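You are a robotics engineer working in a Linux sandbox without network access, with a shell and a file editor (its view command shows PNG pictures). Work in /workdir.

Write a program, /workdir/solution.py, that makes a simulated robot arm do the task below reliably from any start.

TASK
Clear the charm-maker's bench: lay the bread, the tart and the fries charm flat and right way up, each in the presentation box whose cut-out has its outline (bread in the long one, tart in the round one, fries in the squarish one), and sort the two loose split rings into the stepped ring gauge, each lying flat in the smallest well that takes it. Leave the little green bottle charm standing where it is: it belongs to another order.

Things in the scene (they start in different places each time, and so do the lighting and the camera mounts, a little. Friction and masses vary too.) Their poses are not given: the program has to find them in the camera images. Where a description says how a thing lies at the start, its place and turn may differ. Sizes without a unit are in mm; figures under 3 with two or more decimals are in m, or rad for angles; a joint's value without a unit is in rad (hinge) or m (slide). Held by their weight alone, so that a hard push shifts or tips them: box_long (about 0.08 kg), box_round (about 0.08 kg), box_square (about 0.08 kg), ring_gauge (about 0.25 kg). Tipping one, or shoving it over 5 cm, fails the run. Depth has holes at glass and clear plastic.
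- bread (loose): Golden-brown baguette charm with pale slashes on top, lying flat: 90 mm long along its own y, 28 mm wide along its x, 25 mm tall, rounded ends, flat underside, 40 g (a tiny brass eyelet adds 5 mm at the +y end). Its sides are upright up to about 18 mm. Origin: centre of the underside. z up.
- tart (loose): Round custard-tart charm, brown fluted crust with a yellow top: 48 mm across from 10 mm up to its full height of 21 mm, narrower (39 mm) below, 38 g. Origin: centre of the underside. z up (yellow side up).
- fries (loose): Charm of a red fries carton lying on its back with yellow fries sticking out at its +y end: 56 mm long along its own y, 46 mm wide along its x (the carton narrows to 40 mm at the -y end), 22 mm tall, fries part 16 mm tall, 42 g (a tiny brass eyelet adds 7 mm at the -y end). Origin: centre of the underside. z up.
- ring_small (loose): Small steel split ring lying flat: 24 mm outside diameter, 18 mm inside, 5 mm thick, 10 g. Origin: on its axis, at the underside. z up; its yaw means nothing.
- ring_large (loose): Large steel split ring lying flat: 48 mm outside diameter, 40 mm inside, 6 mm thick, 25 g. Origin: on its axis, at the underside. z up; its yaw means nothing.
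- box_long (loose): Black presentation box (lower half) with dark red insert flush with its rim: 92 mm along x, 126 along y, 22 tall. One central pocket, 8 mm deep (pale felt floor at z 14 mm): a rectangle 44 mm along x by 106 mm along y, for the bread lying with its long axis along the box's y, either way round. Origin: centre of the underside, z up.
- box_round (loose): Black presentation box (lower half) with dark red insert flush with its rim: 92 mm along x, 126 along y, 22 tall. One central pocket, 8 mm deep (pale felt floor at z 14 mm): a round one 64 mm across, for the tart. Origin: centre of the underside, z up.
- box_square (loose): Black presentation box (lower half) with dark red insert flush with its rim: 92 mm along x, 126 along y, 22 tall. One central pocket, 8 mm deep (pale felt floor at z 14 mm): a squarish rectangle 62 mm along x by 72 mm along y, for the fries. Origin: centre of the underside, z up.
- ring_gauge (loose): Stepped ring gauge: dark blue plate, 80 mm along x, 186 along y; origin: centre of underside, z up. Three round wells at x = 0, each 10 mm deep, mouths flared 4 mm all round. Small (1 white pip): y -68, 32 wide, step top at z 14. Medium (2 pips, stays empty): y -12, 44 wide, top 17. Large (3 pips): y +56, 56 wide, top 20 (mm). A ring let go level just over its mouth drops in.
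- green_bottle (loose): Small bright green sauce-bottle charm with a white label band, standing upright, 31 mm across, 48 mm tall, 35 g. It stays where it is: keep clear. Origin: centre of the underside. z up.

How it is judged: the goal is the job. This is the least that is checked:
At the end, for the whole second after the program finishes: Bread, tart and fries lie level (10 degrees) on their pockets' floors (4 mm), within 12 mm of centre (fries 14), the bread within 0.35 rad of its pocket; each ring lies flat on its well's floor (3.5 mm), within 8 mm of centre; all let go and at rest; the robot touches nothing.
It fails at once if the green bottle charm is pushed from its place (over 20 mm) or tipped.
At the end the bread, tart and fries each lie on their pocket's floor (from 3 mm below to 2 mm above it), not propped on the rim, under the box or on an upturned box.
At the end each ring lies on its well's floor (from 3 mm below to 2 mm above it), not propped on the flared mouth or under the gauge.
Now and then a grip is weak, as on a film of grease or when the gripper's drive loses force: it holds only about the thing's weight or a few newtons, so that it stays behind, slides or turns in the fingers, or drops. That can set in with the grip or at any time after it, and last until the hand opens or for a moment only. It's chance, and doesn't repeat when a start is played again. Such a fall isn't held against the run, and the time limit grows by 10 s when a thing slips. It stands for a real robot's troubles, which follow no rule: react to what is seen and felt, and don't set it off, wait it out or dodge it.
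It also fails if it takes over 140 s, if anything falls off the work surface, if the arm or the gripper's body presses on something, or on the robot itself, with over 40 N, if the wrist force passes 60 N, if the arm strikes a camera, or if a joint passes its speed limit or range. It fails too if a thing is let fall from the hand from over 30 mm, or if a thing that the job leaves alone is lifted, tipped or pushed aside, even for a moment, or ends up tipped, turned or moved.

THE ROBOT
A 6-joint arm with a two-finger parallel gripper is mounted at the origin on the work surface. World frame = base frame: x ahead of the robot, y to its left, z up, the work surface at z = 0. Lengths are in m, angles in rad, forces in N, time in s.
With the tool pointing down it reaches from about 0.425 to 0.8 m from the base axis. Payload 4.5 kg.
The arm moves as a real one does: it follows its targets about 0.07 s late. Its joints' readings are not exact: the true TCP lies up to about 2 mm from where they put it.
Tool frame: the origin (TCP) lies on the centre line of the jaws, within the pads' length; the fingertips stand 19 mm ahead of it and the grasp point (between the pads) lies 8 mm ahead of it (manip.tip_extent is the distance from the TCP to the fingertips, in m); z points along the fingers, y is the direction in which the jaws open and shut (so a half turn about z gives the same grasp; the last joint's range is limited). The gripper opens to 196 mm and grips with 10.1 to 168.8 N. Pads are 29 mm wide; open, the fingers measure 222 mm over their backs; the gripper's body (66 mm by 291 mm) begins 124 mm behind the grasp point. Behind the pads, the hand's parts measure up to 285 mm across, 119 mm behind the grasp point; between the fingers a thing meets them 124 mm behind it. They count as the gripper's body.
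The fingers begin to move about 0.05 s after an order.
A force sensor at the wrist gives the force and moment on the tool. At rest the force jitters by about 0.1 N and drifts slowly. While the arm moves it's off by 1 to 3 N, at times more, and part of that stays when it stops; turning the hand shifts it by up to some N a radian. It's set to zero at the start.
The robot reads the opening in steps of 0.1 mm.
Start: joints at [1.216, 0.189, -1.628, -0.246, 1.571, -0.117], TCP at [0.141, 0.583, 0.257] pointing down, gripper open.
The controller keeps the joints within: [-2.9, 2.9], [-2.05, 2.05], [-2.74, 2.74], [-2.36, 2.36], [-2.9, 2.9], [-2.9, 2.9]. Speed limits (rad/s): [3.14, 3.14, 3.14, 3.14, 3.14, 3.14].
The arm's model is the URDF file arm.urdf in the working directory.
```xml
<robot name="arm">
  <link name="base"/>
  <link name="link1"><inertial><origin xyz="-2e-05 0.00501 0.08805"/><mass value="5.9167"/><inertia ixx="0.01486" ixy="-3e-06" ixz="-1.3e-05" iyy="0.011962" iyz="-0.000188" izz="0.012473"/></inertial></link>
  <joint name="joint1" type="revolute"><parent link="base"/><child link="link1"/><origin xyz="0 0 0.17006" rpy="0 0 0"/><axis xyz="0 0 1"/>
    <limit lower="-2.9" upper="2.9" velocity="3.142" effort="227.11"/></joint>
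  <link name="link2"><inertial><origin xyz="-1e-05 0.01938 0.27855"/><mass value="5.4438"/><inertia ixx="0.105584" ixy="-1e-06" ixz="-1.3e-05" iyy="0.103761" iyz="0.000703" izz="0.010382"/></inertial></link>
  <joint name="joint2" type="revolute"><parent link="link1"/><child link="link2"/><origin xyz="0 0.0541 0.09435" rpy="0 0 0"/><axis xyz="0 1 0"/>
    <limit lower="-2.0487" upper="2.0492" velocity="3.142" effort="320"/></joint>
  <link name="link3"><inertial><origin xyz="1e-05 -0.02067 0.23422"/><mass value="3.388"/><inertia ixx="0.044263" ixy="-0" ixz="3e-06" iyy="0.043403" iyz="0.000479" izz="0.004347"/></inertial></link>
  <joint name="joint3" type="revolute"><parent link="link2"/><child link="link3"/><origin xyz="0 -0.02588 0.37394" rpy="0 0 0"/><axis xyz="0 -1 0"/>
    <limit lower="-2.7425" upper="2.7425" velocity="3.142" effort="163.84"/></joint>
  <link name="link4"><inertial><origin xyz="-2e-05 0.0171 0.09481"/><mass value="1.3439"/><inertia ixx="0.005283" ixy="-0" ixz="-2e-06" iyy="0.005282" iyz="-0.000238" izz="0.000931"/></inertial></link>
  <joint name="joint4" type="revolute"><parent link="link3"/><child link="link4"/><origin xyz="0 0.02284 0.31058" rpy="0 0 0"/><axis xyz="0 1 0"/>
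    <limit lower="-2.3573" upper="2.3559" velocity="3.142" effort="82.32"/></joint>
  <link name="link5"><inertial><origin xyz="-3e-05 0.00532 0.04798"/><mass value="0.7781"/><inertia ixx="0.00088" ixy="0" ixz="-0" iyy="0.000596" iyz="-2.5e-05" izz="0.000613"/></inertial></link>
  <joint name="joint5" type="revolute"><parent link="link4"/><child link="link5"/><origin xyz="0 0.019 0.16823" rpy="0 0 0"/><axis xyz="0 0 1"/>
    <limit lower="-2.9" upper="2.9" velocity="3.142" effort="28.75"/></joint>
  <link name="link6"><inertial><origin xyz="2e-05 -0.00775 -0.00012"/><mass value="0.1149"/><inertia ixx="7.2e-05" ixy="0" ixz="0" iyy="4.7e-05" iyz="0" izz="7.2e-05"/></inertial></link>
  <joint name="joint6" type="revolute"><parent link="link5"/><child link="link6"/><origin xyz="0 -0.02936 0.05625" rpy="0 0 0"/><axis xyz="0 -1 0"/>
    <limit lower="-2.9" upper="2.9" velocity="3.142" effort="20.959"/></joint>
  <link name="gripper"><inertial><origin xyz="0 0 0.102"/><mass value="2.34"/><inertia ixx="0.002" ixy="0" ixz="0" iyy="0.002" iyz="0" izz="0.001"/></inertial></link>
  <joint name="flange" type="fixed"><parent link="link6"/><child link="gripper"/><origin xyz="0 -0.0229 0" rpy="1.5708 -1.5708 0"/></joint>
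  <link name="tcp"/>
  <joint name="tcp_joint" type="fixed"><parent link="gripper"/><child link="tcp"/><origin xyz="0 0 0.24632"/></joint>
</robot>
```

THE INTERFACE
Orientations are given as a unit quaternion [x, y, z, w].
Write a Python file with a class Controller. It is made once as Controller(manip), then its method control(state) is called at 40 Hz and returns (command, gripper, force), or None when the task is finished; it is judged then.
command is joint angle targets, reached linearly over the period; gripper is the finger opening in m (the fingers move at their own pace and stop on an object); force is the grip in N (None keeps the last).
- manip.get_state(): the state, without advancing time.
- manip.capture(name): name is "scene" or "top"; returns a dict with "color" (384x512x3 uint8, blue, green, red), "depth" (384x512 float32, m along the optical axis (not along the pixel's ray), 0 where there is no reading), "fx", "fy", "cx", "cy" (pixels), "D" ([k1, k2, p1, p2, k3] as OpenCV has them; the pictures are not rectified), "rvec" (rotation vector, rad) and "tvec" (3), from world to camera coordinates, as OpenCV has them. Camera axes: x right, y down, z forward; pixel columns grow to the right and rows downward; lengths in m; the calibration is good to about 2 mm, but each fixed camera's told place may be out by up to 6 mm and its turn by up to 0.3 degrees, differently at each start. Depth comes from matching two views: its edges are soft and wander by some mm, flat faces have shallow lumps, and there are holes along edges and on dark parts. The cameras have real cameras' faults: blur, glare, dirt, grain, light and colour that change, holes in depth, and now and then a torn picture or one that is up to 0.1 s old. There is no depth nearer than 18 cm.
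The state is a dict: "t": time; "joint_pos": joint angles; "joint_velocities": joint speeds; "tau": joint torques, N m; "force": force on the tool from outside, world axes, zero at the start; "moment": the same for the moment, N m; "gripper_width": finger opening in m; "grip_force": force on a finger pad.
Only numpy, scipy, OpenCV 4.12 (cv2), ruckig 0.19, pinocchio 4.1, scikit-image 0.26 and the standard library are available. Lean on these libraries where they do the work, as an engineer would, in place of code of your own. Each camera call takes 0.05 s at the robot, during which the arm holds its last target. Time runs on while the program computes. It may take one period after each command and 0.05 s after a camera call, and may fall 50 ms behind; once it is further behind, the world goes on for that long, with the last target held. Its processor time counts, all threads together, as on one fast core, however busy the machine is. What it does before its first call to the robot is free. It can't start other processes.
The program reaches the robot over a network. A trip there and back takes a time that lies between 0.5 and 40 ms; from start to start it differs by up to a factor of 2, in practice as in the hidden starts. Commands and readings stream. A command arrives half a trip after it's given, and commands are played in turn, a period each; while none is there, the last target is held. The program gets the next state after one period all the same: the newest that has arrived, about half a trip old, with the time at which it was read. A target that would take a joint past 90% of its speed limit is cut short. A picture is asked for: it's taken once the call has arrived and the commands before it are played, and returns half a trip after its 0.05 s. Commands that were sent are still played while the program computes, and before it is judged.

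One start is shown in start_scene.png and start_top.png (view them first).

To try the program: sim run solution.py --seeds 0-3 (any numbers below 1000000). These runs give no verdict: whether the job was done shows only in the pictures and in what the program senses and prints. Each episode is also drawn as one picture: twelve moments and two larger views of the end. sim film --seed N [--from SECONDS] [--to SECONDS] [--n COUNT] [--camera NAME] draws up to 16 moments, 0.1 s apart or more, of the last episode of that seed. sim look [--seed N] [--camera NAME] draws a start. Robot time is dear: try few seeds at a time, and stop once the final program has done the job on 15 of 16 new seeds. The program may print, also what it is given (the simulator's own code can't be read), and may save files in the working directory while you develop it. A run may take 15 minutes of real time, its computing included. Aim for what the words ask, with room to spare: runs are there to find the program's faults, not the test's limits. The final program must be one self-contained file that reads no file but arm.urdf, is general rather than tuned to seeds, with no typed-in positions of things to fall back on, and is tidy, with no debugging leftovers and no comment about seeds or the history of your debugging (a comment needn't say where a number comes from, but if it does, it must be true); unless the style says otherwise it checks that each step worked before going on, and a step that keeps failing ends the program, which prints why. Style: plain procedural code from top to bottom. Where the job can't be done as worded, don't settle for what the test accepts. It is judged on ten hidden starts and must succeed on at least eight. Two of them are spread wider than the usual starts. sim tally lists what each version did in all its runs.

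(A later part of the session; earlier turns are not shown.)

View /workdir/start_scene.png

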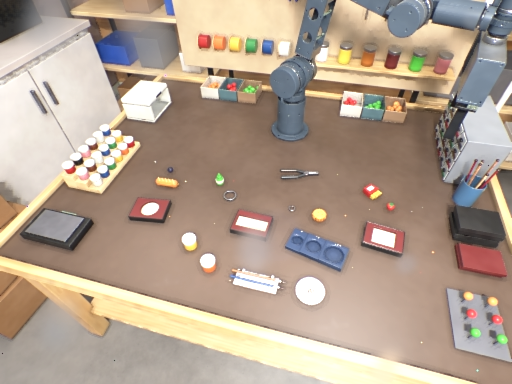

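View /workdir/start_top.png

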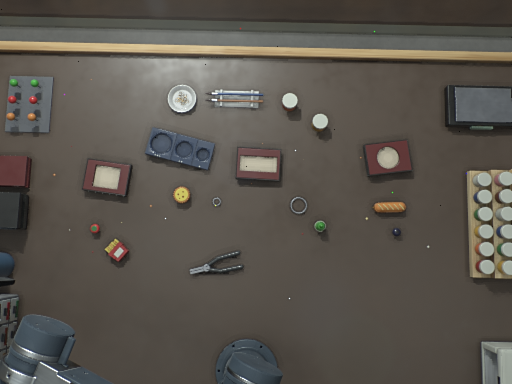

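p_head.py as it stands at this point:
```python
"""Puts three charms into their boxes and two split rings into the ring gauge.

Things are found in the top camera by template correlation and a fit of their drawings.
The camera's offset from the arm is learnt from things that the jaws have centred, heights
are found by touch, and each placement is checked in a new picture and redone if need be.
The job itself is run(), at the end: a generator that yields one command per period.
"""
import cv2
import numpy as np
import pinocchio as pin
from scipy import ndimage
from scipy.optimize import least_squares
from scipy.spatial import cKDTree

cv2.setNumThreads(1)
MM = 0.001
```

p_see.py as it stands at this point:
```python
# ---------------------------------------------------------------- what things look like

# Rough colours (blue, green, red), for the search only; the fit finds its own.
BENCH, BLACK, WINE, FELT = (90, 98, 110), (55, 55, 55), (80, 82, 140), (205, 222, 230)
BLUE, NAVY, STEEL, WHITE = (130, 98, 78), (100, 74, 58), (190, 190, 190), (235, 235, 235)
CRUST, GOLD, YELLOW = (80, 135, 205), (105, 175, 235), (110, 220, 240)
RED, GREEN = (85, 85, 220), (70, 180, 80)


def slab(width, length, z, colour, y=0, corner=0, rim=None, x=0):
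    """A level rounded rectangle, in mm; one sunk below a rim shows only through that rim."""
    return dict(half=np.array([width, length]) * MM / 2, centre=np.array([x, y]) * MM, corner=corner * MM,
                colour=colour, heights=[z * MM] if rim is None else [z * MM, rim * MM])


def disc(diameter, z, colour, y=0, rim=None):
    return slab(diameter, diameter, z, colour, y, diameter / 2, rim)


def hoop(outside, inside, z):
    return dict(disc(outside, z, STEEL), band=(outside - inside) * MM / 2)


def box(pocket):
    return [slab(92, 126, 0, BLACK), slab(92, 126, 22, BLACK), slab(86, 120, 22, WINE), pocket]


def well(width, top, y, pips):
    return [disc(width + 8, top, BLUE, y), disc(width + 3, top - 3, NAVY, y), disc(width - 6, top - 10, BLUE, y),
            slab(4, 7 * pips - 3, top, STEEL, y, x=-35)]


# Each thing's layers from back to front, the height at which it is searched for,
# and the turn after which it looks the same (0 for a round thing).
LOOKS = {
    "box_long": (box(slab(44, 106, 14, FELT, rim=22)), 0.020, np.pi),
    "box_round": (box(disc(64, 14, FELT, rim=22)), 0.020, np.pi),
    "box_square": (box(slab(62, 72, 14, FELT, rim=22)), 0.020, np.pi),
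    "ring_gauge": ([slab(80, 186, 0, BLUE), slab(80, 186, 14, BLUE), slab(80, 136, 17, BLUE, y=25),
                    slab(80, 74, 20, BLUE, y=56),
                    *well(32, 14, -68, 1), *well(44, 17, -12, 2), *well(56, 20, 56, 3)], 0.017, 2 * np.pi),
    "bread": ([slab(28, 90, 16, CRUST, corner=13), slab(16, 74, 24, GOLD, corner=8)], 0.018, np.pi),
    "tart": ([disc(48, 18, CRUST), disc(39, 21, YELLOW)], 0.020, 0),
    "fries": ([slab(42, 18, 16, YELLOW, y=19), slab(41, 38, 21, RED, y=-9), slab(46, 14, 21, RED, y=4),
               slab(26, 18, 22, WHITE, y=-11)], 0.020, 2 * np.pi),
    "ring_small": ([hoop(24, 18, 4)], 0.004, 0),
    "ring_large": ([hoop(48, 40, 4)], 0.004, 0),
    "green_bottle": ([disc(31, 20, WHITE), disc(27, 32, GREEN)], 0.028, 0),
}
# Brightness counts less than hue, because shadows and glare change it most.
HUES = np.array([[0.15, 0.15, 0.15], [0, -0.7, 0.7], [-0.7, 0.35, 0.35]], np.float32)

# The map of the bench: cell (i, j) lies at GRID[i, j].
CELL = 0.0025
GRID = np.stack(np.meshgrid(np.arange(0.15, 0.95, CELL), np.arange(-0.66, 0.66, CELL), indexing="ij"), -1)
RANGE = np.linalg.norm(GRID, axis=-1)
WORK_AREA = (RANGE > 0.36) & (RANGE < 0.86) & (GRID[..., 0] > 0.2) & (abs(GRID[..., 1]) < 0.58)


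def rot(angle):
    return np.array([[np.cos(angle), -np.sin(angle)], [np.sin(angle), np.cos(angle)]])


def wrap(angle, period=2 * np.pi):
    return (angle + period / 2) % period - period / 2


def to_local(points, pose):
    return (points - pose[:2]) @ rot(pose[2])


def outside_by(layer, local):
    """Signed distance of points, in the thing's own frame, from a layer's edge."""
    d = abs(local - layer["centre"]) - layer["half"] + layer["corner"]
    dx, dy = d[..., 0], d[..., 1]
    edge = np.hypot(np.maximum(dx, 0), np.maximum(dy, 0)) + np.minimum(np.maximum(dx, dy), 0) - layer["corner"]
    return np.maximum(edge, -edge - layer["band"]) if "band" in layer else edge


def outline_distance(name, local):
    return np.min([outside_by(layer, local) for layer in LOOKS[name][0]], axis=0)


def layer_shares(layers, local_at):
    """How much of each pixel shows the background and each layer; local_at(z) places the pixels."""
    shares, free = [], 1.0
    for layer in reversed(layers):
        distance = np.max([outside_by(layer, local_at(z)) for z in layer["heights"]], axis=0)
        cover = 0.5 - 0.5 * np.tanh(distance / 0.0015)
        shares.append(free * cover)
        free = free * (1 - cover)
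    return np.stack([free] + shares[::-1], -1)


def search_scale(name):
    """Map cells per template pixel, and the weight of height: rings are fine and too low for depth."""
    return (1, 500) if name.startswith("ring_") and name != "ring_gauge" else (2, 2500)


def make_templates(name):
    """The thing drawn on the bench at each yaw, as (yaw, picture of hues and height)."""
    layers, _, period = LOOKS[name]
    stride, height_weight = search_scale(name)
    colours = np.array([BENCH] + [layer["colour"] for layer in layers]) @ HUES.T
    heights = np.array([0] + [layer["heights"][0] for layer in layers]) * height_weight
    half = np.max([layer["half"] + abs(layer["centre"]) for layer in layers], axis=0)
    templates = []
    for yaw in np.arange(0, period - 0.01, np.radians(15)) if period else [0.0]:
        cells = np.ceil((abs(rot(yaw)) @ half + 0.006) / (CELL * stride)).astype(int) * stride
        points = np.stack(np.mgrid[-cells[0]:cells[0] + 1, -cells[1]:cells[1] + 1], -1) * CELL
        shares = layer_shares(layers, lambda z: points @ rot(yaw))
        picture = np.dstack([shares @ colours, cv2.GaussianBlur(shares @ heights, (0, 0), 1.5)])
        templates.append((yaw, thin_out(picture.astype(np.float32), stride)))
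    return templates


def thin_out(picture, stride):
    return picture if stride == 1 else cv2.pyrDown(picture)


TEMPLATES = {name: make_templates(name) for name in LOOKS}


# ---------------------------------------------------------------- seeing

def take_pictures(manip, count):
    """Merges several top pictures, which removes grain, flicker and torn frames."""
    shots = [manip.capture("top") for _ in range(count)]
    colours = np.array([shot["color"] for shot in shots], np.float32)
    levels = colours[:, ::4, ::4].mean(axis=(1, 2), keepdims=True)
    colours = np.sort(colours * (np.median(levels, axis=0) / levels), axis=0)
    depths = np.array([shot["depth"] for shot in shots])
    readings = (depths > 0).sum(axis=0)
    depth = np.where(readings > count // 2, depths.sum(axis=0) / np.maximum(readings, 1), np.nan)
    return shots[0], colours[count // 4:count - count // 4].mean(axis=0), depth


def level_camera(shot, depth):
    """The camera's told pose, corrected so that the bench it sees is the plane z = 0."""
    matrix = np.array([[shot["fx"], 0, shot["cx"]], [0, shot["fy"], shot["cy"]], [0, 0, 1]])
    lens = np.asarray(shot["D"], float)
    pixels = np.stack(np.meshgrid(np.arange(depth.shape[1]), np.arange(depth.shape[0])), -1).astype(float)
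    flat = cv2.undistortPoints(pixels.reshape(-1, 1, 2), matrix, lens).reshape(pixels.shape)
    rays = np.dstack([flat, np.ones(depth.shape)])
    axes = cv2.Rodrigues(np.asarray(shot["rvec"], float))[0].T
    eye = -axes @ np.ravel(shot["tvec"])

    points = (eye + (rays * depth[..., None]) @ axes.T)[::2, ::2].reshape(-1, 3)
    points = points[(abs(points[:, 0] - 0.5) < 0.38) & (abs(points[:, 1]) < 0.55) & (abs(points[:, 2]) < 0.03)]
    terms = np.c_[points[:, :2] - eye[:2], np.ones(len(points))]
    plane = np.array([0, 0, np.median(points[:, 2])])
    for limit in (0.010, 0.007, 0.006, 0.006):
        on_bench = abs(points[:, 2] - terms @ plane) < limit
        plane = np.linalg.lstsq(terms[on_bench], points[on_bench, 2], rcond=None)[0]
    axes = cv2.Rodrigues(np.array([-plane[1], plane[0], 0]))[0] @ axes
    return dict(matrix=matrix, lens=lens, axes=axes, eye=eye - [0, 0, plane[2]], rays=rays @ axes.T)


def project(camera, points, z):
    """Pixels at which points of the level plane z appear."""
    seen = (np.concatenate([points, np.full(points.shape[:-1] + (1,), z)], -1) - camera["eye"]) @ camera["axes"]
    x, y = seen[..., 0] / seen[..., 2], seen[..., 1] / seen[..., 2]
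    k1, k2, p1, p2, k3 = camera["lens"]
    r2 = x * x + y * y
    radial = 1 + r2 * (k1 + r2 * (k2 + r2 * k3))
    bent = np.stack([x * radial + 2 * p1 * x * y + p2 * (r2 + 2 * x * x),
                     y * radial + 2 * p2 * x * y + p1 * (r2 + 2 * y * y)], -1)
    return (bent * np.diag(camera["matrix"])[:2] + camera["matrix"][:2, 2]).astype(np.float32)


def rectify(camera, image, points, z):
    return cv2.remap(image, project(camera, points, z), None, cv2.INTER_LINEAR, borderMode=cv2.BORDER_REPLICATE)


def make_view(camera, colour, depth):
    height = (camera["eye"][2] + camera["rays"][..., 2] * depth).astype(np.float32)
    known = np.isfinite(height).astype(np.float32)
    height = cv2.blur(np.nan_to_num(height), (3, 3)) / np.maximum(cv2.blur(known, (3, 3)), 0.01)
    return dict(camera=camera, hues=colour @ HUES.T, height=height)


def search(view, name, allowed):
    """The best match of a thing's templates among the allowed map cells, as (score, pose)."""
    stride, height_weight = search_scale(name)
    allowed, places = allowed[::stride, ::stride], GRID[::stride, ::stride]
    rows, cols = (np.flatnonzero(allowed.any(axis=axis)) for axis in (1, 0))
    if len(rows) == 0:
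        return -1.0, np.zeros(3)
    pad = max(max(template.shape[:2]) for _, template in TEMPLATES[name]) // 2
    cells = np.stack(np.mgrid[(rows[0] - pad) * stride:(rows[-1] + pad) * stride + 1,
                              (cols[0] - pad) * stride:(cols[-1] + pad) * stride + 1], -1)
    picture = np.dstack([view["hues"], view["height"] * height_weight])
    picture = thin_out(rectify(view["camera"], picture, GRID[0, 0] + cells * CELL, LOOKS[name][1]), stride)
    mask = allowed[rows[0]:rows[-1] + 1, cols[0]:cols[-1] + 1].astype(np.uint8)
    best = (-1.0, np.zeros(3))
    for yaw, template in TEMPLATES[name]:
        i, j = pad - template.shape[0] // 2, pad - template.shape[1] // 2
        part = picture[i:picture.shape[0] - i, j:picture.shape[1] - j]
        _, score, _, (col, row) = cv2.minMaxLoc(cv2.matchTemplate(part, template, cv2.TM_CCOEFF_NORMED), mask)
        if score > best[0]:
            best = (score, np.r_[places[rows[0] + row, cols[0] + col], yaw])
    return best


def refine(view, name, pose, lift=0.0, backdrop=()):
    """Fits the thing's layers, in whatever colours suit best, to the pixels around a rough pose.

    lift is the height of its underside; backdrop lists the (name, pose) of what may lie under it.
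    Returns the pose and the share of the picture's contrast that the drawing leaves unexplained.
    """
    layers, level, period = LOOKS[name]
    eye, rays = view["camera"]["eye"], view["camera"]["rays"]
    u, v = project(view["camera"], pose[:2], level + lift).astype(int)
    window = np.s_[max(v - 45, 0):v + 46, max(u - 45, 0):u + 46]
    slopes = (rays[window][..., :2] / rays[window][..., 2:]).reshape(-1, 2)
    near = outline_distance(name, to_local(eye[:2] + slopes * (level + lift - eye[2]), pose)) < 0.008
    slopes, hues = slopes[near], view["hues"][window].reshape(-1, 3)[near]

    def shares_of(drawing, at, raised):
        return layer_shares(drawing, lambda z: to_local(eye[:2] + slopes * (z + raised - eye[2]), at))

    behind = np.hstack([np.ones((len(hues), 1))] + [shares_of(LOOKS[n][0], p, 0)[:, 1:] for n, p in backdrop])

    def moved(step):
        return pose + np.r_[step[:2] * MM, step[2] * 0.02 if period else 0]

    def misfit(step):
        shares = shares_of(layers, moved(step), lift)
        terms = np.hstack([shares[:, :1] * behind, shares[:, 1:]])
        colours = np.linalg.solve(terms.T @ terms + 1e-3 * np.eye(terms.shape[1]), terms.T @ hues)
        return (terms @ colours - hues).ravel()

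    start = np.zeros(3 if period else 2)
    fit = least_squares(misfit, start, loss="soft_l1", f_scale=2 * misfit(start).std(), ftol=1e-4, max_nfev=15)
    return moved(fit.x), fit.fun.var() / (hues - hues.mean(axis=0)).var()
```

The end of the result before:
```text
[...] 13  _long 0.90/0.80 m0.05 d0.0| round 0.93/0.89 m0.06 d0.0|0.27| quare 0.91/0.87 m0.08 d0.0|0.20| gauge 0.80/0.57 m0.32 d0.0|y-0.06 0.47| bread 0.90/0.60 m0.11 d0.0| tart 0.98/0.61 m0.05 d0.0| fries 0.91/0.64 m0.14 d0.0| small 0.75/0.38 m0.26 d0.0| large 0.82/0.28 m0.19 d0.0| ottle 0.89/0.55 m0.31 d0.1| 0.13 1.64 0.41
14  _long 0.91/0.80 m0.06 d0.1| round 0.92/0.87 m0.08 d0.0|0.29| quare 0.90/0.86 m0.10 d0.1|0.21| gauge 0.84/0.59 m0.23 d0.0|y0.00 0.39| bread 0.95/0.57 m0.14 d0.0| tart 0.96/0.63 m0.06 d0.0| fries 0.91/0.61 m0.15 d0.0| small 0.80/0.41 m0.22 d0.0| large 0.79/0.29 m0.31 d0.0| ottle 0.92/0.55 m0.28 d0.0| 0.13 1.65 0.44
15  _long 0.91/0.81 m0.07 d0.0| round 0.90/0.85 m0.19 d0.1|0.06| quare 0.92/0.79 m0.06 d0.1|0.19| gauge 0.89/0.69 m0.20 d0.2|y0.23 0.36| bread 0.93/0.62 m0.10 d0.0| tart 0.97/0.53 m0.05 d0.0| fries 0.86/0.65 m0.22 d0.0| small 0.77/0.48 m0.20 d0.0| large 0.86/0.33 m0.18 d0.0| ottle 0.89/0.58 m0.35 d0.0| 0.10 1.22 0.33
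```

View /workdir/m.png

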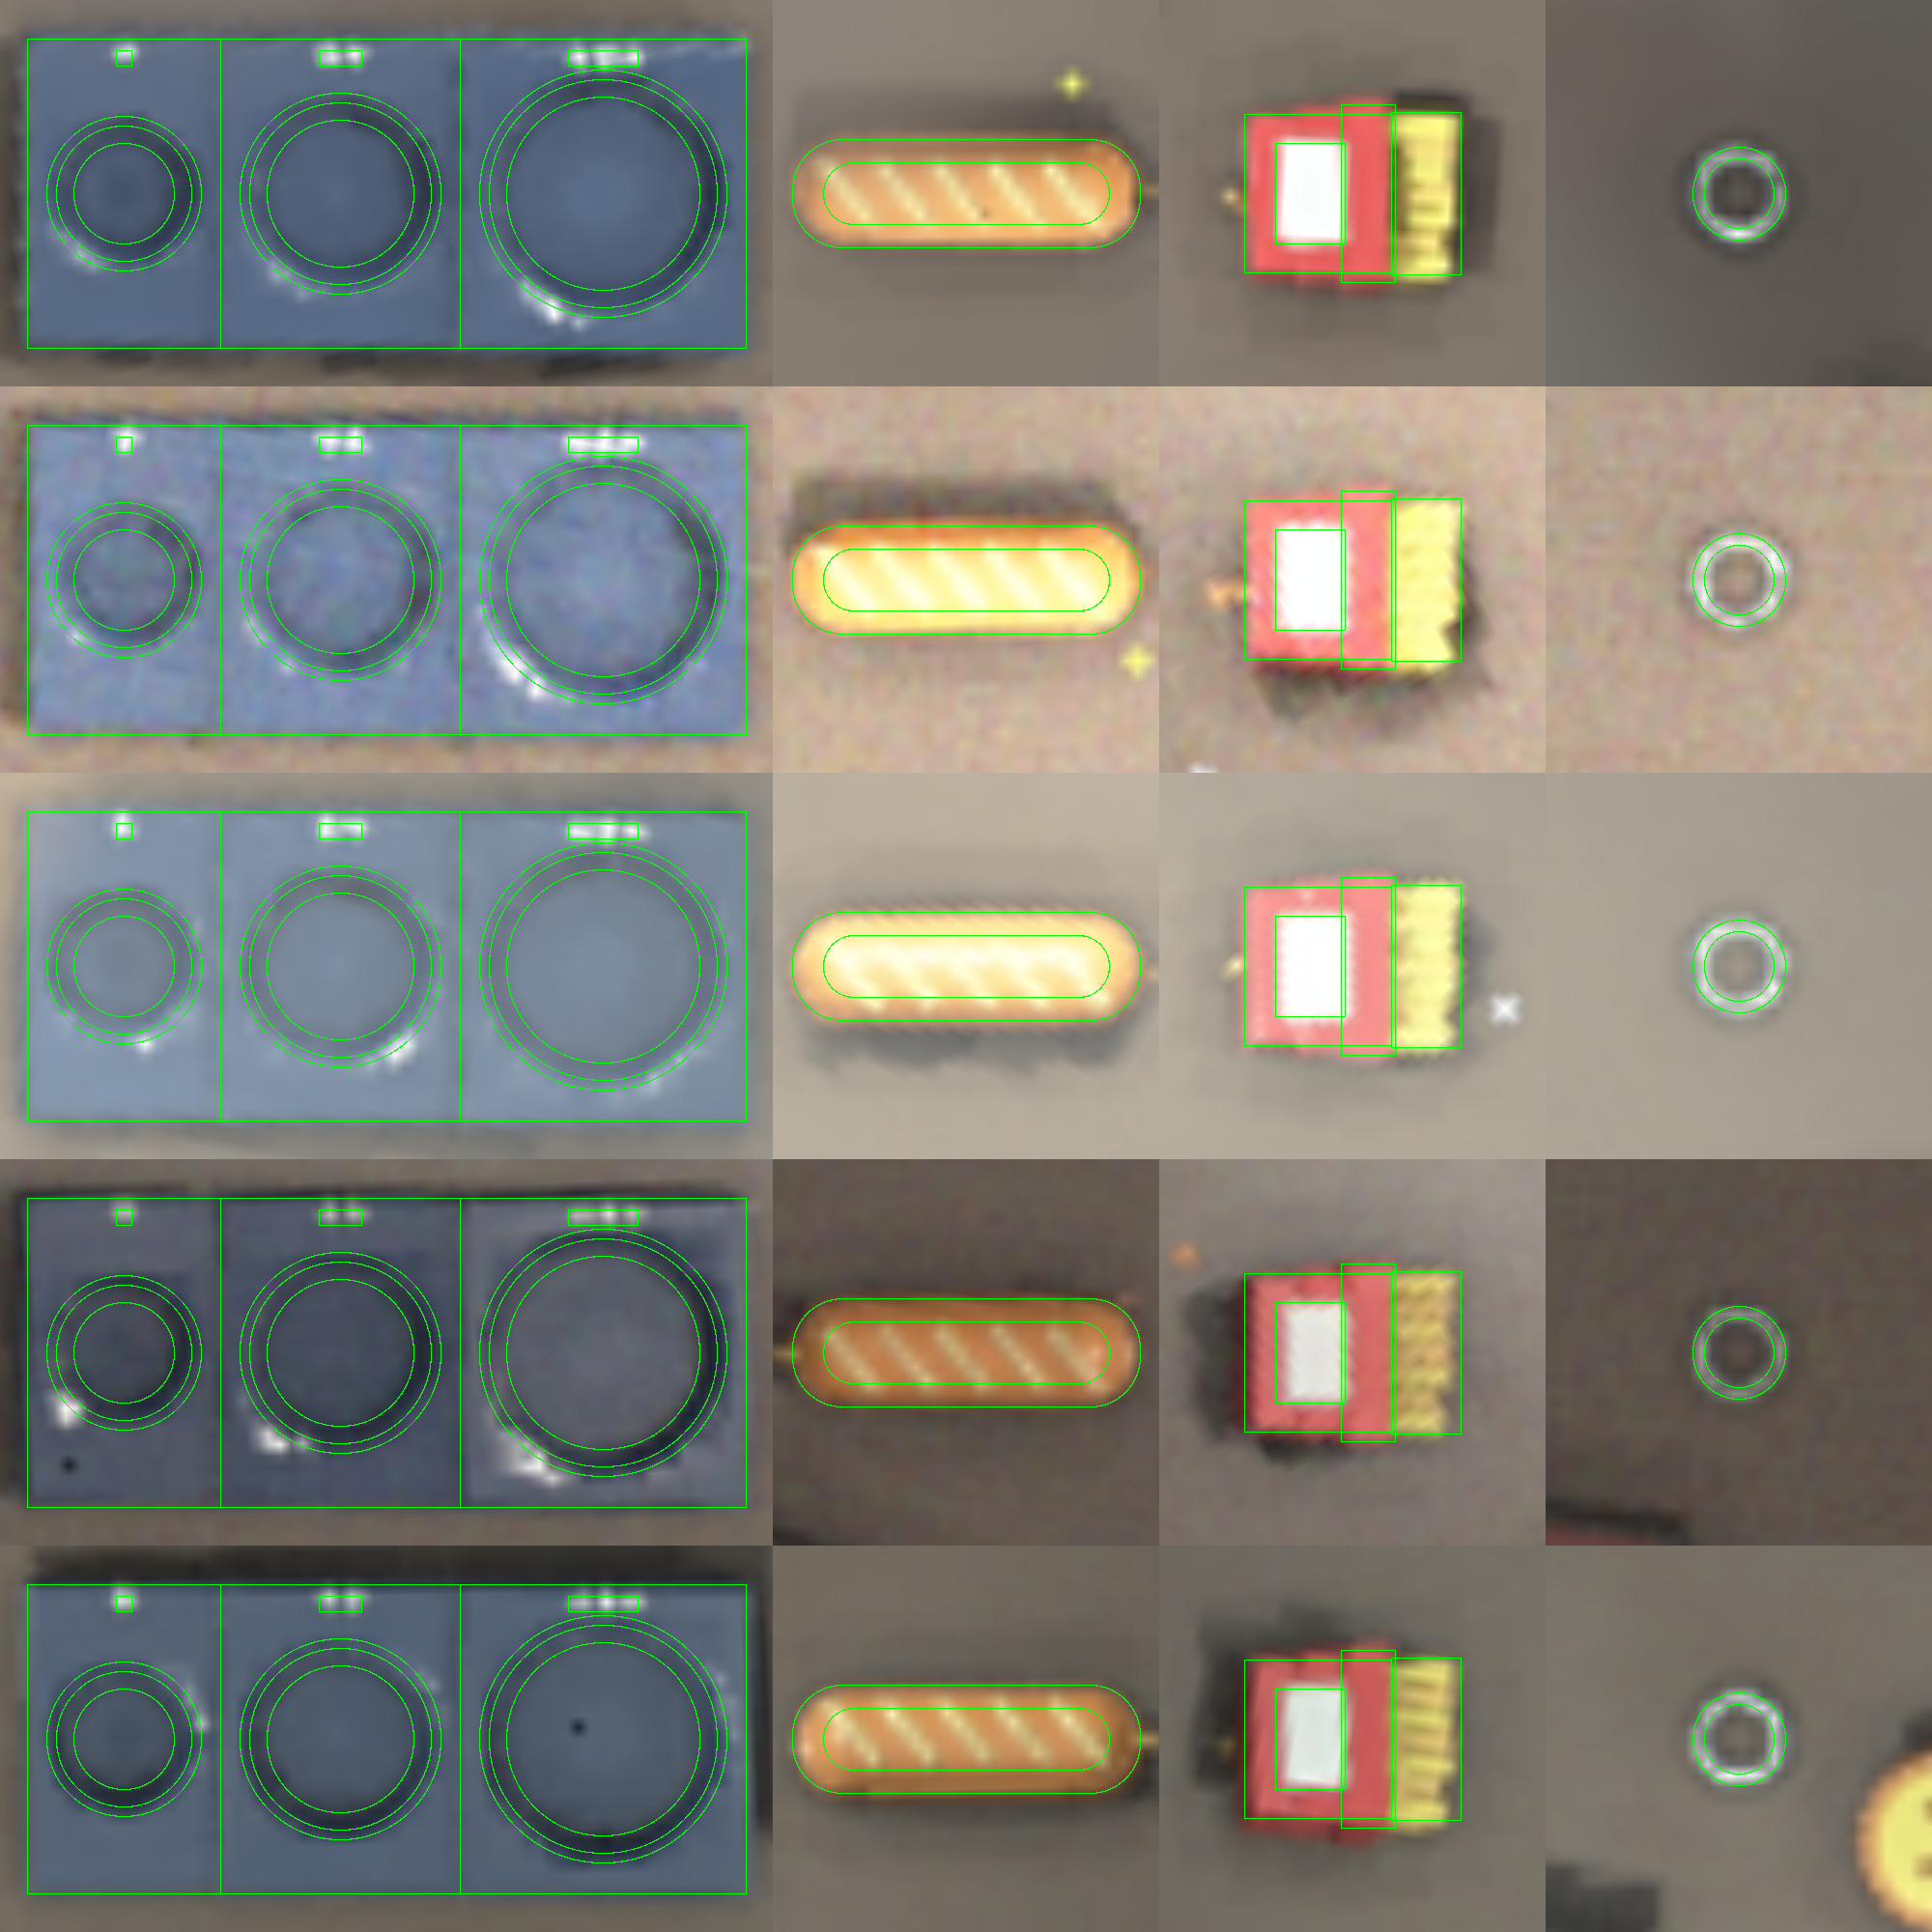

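```bash
cd /workdir; sed -i 's/slab(42, 18, 16, YELLOW, y=19)/slab(43, 17, 16, YELLOW, y=18.5)/; s/slab(26, 18, 22, WHITE, y=-11)/slab(27, 17, 22, WHITE, y=-11)/' p_see.py
python3 - <<'E'
s=open('p_head.py').read()
s=s.replace('''import cv2
import numpy as np
import pinocchio as pin
from scipy import ndimage
from scipy.optimize import least_squares
from scipy.spatial import cKDTree
''','''from types import SimpleNamespace

import cv2
import numpy as np
import pinocchio as pin
from ruckig import InputParameter, Ruckig, Trajectory
from scipy import ndimage
from scipy.optimize import least_squares, linear_sum_assignment
from skimage.graph import route_through_array
''')
open('p_head.py','w').write(s)
E
cat > p_move.py <<'E'
# ---------------------------------------------------------------- moving
# A hand pose is (x, y, z, yaw): the point between the fingertips, with the fingers pointing
# down and the jaws opening along yaw.

PERIOD = 0.025
MODEL = pin.buildModelFromUrdf("arm.urdf")
DATA = MODEL.createData()
TCP = MODEL.getFrameId("tcp")


class Stop(Exception):
    """The job can't go on; the message says why."""


def hand_pose(robot, joints):
    frame = pin.framesForwardKinematics(MODEL, DATA, joints) or DATA.oMf[TCP]
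    tips = frame.translation + robot.tip_extent * frame.rotation[:, 2]
    return np.r_[tips, np.arctan2(frame.rotation[1, 1], frame.rotation[0, 1])]


def solve_joints(robot, pose, joints):
    """Joint angles for a hand pose, by Newton steps from nearby ones."""
    c, s = np.cos(pose[3]), np.sin(pose[3])
    goal = pin.SE3(np.array([[-s, c, 0], [c, s, 0], [0, 0, -1.0]]), pose[:3] + [0, 0, robot.tip_extent])
    for _ in range(20):
        pin.framesForwardKinematics(MODEL, DATA, joints)
        error = pin.log6(DATA.oMf[TCP].actInv(goal)).vector
        if abs(error).max() < 1e-5:
            break
        joints = joints + np.linalg.solve(pin.computeFrameJacobian(MODEL, DATA, joints, TCP), error)
    if abs(error).max() > 1e-4 or np.any(abs(joints) > MODEL.upperPositionLimit - 0.02):
        raise Stop(f"the hand can't reach {pose.round(3)}")
    return joints


def wait(robot, seconds=PERIOD):
    for _ in range(round(seconds / PERIOD)):
        robot.state = yield robot.joints, robot.opening, robot.grip


def follow(robot, poses, speed, acceleration):
    """Moves smoothly along closely spaced hand poses, the first of which is the present one."""
    path = [robot.joints]
    for pose in poses[1:]:
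        path.append(solve_joints(robot, pose, path[-1]))
    path = np.array(path)
    # A radian of any joint counts as 0.35 m of path, which keeps the joints within their speed.
    steps = np.maximum(np.linalg.norm(np.diff(poses[:, :3], axis=0), axis=1),
                       0.35 * abs(np.diff(path, axis=0)).max(axis=1))
    along = np.r_[0, np.cumsum(steps)]
    order, timing = InputParameter(1), Trajectory(1)
    order.current_position, order.target_position = [0.0], [along[-1]]
    order.max_velocity, order.max_acceleration, order.max_jerk = [speed], [acceleration], [8 * acceleration]
    Ruckig(1).calculate(order, timing)
    for t in np.arange(PERIOD, timing.duration + PERIOD, PERIOD):
        done = timing.at_time(min(t, timing.duration))[0][0]
        robot.joints = np.array([np.interp(done, along, angles) for angles in path.T])
        yield from wait(robot)
    robot.joints, robot.pose = path[-1], poses[-1].copy()


def move(robot, pose, speed=0.3, acceleration=1.2):
    yield from follow(robot, np.linspace(robot.pose, pose, 25), speed, acceleration)


def move_to_height(robot, z, speed=0.3):
    yield from move(robot, np.r_[robot.pose[:2], z, robot.pose[3]], speed)


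def swing(robot, pose):
    """Moves the empty hand quickly, on an arc about the base."""
    ends = [np.r_[np.hypot(p[0], p[1]), bearing(p), p[2:]] for p in (robot.pose, pose)]
    radius, angle, z, yaw = np.linspace(*ends, 80).T
    yield from follow(robot, np.c_[radius * np.cos(angle), radius * np.sin(angle), z, yaw], 0.7, 1.8)


def bearing(point):
    return np.arctan2(point[1], point[0])


E
cat > exp_tail.py <<'E'
import pickle
def run(manip,state):
    robot=SimpleNamespace(manip=manip,tip_extent=manip.tip_extent,state=state,joints=state['joint_pos'].copy(),opening=.196,grip=25.)
    robot.pose=hand_pose(robot,robot.joints); print(robot.pose,robot.joints)
    robot.opening=.06
    p=robot.pose.copy()
    yield from swing(robot,np.r_[.47*np.cos(1.15),.47*np.sin(1.15),.24,p[3]-.18])
    yield from wait(robot,.3)
    S=[manip.capture('top'),manip.capture('scene')]
    for xy,v in (((.66,.28),.01),((.40,-.25),.005)):
        yield from swing(robot,np.r_[xy,.09,bearing(xy)+wrap(p[3]-bearing(p))+ (0 if v>.006 else 1.2)])
        print(robot.joints)
        yield from move_to_height(robot,.005)
        yield from wait(robot,.2)
        f0=robot.state['force'][2]
        for i in range(200):
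            robot.pose[2]-=v*PERIOD; robot.joints=solve_joints(robot,robot.pose,robot.joints)
            yield from wait(robot)
            print('%.2f cmd %.2f meas %.2f f %.2f'%(robot.state['t'],robot.pose[2]*1e3,hand_pose(robot,robot.state['joint_pos'])[2]*1e3,robot.state['force'][2]-f0))
            if robot.state['force'][2]-f0>4: break
        for i in range(10):
            yield from wait(robot)
            print('  %.2f cmd %.2f meas %.2f f %.2f'%(robot.state['t'],robot.pose[2]*1e3,hand_pose(robot,robot.state['joint_pos'])[2]*1e3,robot.state['force'][2]-f0))
        yield from move_to_height(robot,robot.pose[2]+.002)
        S+=[manip.capture('top'),manip.capture('scene')]
        for w in (0,.06):
            robot.opening=w; L=[]
            for i in range(30):
                yield from wait(robot); L.append('%.1f/%.0f'%(robot.state['gripper_width']*1e3,robot.state['grip_force']))
            print(*L)
        yield from move_to_height(robot,.09)
    yield from swing(robot,np.r_[.47*np.cos(1.15),-.47*np.sin(1.15),.24,p[3]-.18-2.3])
    yield from wait(robot,.3)
    S+=[manip.capture('top'),manip.capture('scene')]
    cv2.imwrite('m.png',np.vstack([np.hstack([s['color'] for s in S[i::2]]) for i in (0,1)]))
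    cv2.imwrite('m2.png',cv2.resize(np.hstack([S[3]['color'][80:300,260:460],S[5]['color'][20:240,120:320]]),None,fx=4,fy=4,interpolation=cv2.INTER_CUBIC))
class Controller:
    def __init__(s,m): s.m=m; s.g=None
    def control(s,st):
        try:
            if s.g is None: s.g=run(s.m,st); return next(s.g)
            return s.g.send(st)
        except StopIteration: return None
E
cat p_head.py p_see.py p_move.py exp_tail.py > exp.py; sim run exp.py --seeds 0
```

```text
seed 0: ran (15.78 s)
  peaks (forces smoothed over 0.04 s; joint_speed as a share of its limit): {'wrist_N': 24.75, 'joint_speed': 0.63}
  printed:
    [ 0.14116546  0.58271654  0.23795107 -0.23779703] [ 1.21599841  0.18888127 -1.62876924 -0.24562059  1.57080281 -0.11700466]
    [ 0.30335171  0.6344325  -1.47008424 -0.53372078  1.57079267 -0.09775893]
    3.34 cmd 4.75 meas 5.02 f -0.11
    3.37 cmd 4.50 meas 5.03 f -0.01
    3.39 cmd 4.25 meas 5.08 f -0.04
    3.42 cmd 4.00 meas 5.15 f 0.52
    3.44 cmd 3.75 meas 5.14 f 0.47
    3.47 cmd 3.50 meas 5.04 f 0.25
    3.49 cmd 3.25 meas 4.86 f 0.16
    3.52 cmd 3.00 meas 4.65 f -0.03
    3.54 cmd 2.75 meas 4.38 f -0.36
    3.57 cmd 2.50 meas 4.07 f 0.07
    3.59 cmd 2.25 meas 3.74 f -0.04
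    3.62 cmd 2.00 meas 3.40 f -0.67
    3.64 cmd 1.75 meas 3.06 f -0.88
    3.67 cmd 1.50 meas 2.73 f -0.45
    3.69 cmd 1.25 meas 2.41 f -0.23
    3.72 cmd 1.00 meas 2.09 f -0.34
    3.74 cmd 0.75 meas 1.79 f -0.36
    3.77 cmd 0.50 meas 1.49 f -0.16
    3.79 cmd 0.25 meas 1.20 f -0.07
    3.82 cmd -0.00 meas 1.06 f 11.02
      3.84 cmd -0.00 meas 1.03 f 15.91
      3.87 cmd -0.00 meas 1.03 f 17.40
      3.89 cmd -0.00 meas 1.02 f 18.14
      3.92 cmd -0.00 meas 1.02 f 18.47
      3.94 cmd -0.00 meas 1.02 f 18.47
      3.97 cmd -0.00 meas 1.02 f 18.60
      3.99 cmd -0.00 meas 1.02 f 18.74
      4.02 cmd -0.00 meas 1.02 f 18.72
      4.04 cmd -0.00 meas 1.02 f 18.81
      4.07 cmd -0.00 meas 1.02 f 19.07
    60.0/1 60.0/1 59.2/1 56.5/1 52.4/1 48.0/0 42.9/0 37.7/0 32.3/0 27.0/0 21.5/0 15.9/0 10.4/0 6.1/0 3.6/0 2.1/0 1.3/0 0.7/0 0.4/0 0.4/0 0.4/0 0.4/0 0.4/0 0.4/0 0.4/0 0.4/0 0.4/0 0.4/0 0.4/0 0.4/0
    0.4/0 0.4/0 1.3/0 4.0/0 8.0/0 12.5/0 17.6/0 22.8/0 28.2/0 33.5/0 39.0/0 44.6/0 50.1/0 54.1/0 56.5/0 58.0/0 58.9/0 59.3/0 59.6/0 59.7/0 59.9/0 59.9/0 59.9/0 59.9/0 60.0/0 60.0/0 60.0/0 60.0/0 60.0/0 60.0/0
    [-0.70767772  0.08719136 -2.31438569 -0.83078431  1.57079552 -1.34896025]
    9.06 cmd 4.88 meas 5.35 f -0.31
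    9.08 cmd 4.75 meas 5.35 f -0.01
    9.11 cmd 4.62 meas 5.32 f -0.22
    9.13 cmd 4.50 meas 5.25 f 0.03
    9.16 cmd 4.37 meas 5.14 f -0.09
    9.18 cmd 4.25 meas 5.00 f -0.05
    9.21 cmd 4.12 meas 4.84 f -0.45
    9.23 cmd 4.00 meas 4.67 f -0.28
    9.26 cmd 3.87 meas 4.50 f -0.02
    9.28 cmd 3.75 meas 4.34 f 0.00
    9.31 cmd 3.62 meas 4.18 f -0.18
    9.33 cmd 3.50 meas 4.02 f -0.24
    9.36 cmd 3.37 meas 3.87 f -0.18
    9.38 cmd 3.25 meas 3.73 f -0.18
    9.41 cmd 3.12 meas 3.58 f 0.13
    9.43 cmd 3.00 meas 3.44 f -0.09
    9.46 cmd 2.87 meas 3.30 f -0.13
    9.48 cmd 2.75 meas 3.17 f -0.19
    9.51 cmd 2.62 meas 3.03 f -0.59
    9.53 cmd 2.50 meas 2.90 f -0.67
    9.56 cmd 2.37 meas 2.76 f -0.40
    9.58 cmd 2.25 meas 2.63 f -0.33
    9.61 cmd 2.12 meas 2.51 f 0.03
    9.63 cmd 2.00 meas 2.38 f -0.30
    9.66 cmd 1.87 meas 2.25 f -0.22
    9.68 cmd 1.75 meas 2.12 f -0.22
    9.71 cmd 1.62 meas 1.99 f -0.55
    9.73 cmd 1.50 meas 1.87 f -0.49
    9.76 cmd 1.37 meas 1.74 f -0.29
    9.78 cmd 1.25 meas 1.61 f -0.40
    9.81 cmd 1.12 meas 1.49 f -0.24
    9.83 cmd 1.00 meas 1.36 f -0.06
    9.86 cmd 0.87 meas 1.24 f -0.27
    9.88 cmd 0.75 meas 1.11 f -0.31
    9.91 cmd 0.62 meas 0.98 f -0.23
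    9.93 cmd 0.50 meas 0.86 f -0.20
    9.96 cmd 0.37 meas 0.73 f -0.11
    9.98 cmd 0.25 meas 0.61 f -0.22
    10.01 cmd 0.12 meas 0.52 f 5.69
      10.03 cmd 0.12 meas 0.48 f 14.38
      10.06 cmd 0.12 meas 0.47 f 17.96
      10.08 cmd 0.12 meas 0.48 f 17.49
      10.11 cmd 0.12 meas 0.48 f 16.77
      10.13 cmd 0.12 meas 0.49 f 15.96
      10.16 cmd 0.12 meas 0.49 f 15.86
      10.18 cmd 0.12 meas 0.49 f 15.58
      10.21 cmd 0.12 meas 0.49 f 15.59
      10.23 cmd 0.12 meas 0.49 f 15.67
      10.26 cmd 0.12 meas 0.49 f 15.66
    60.0/0 60.0/0 59.2/0 56.3/0 52.4/0 47.8/0 42.9/0 37.7/0 32.3/0 27.0/0 21.5/0 15.9/0 10.4/0 6.1/0 3.6/0 2.1/0 1.3/0 0.7/0 0.4/0 0.4/0 0.4/0 0.4/0 0.4/0 0.4/0 0.4/0 0.4/0 0.4/0 0.4/0 0.4/0 0.4/0
    0.4/0 0.4/0 1.3/0 4.0/0 8.0/0 12.5/0 17.6/0 22.8/0 28.2/0 33.5/0 39.0/0 44.6/0 50.1/0 54.1/0 56.5/0 58.0/0 58.9/0 59.3/0 59.6/0 59.7/0 59.9/0 59.9/0 59.9/0 59.9/0 60.0/0 60.0/0 60.0/0 60.0/0 60.0/0 60.0/0
seed 0 drawn, picture: /workdir/pics/film_17_0.png
1 run
```

View /workdir/m.png

View /workdir/pics/film_17_0.png

View /workdir/m2.png

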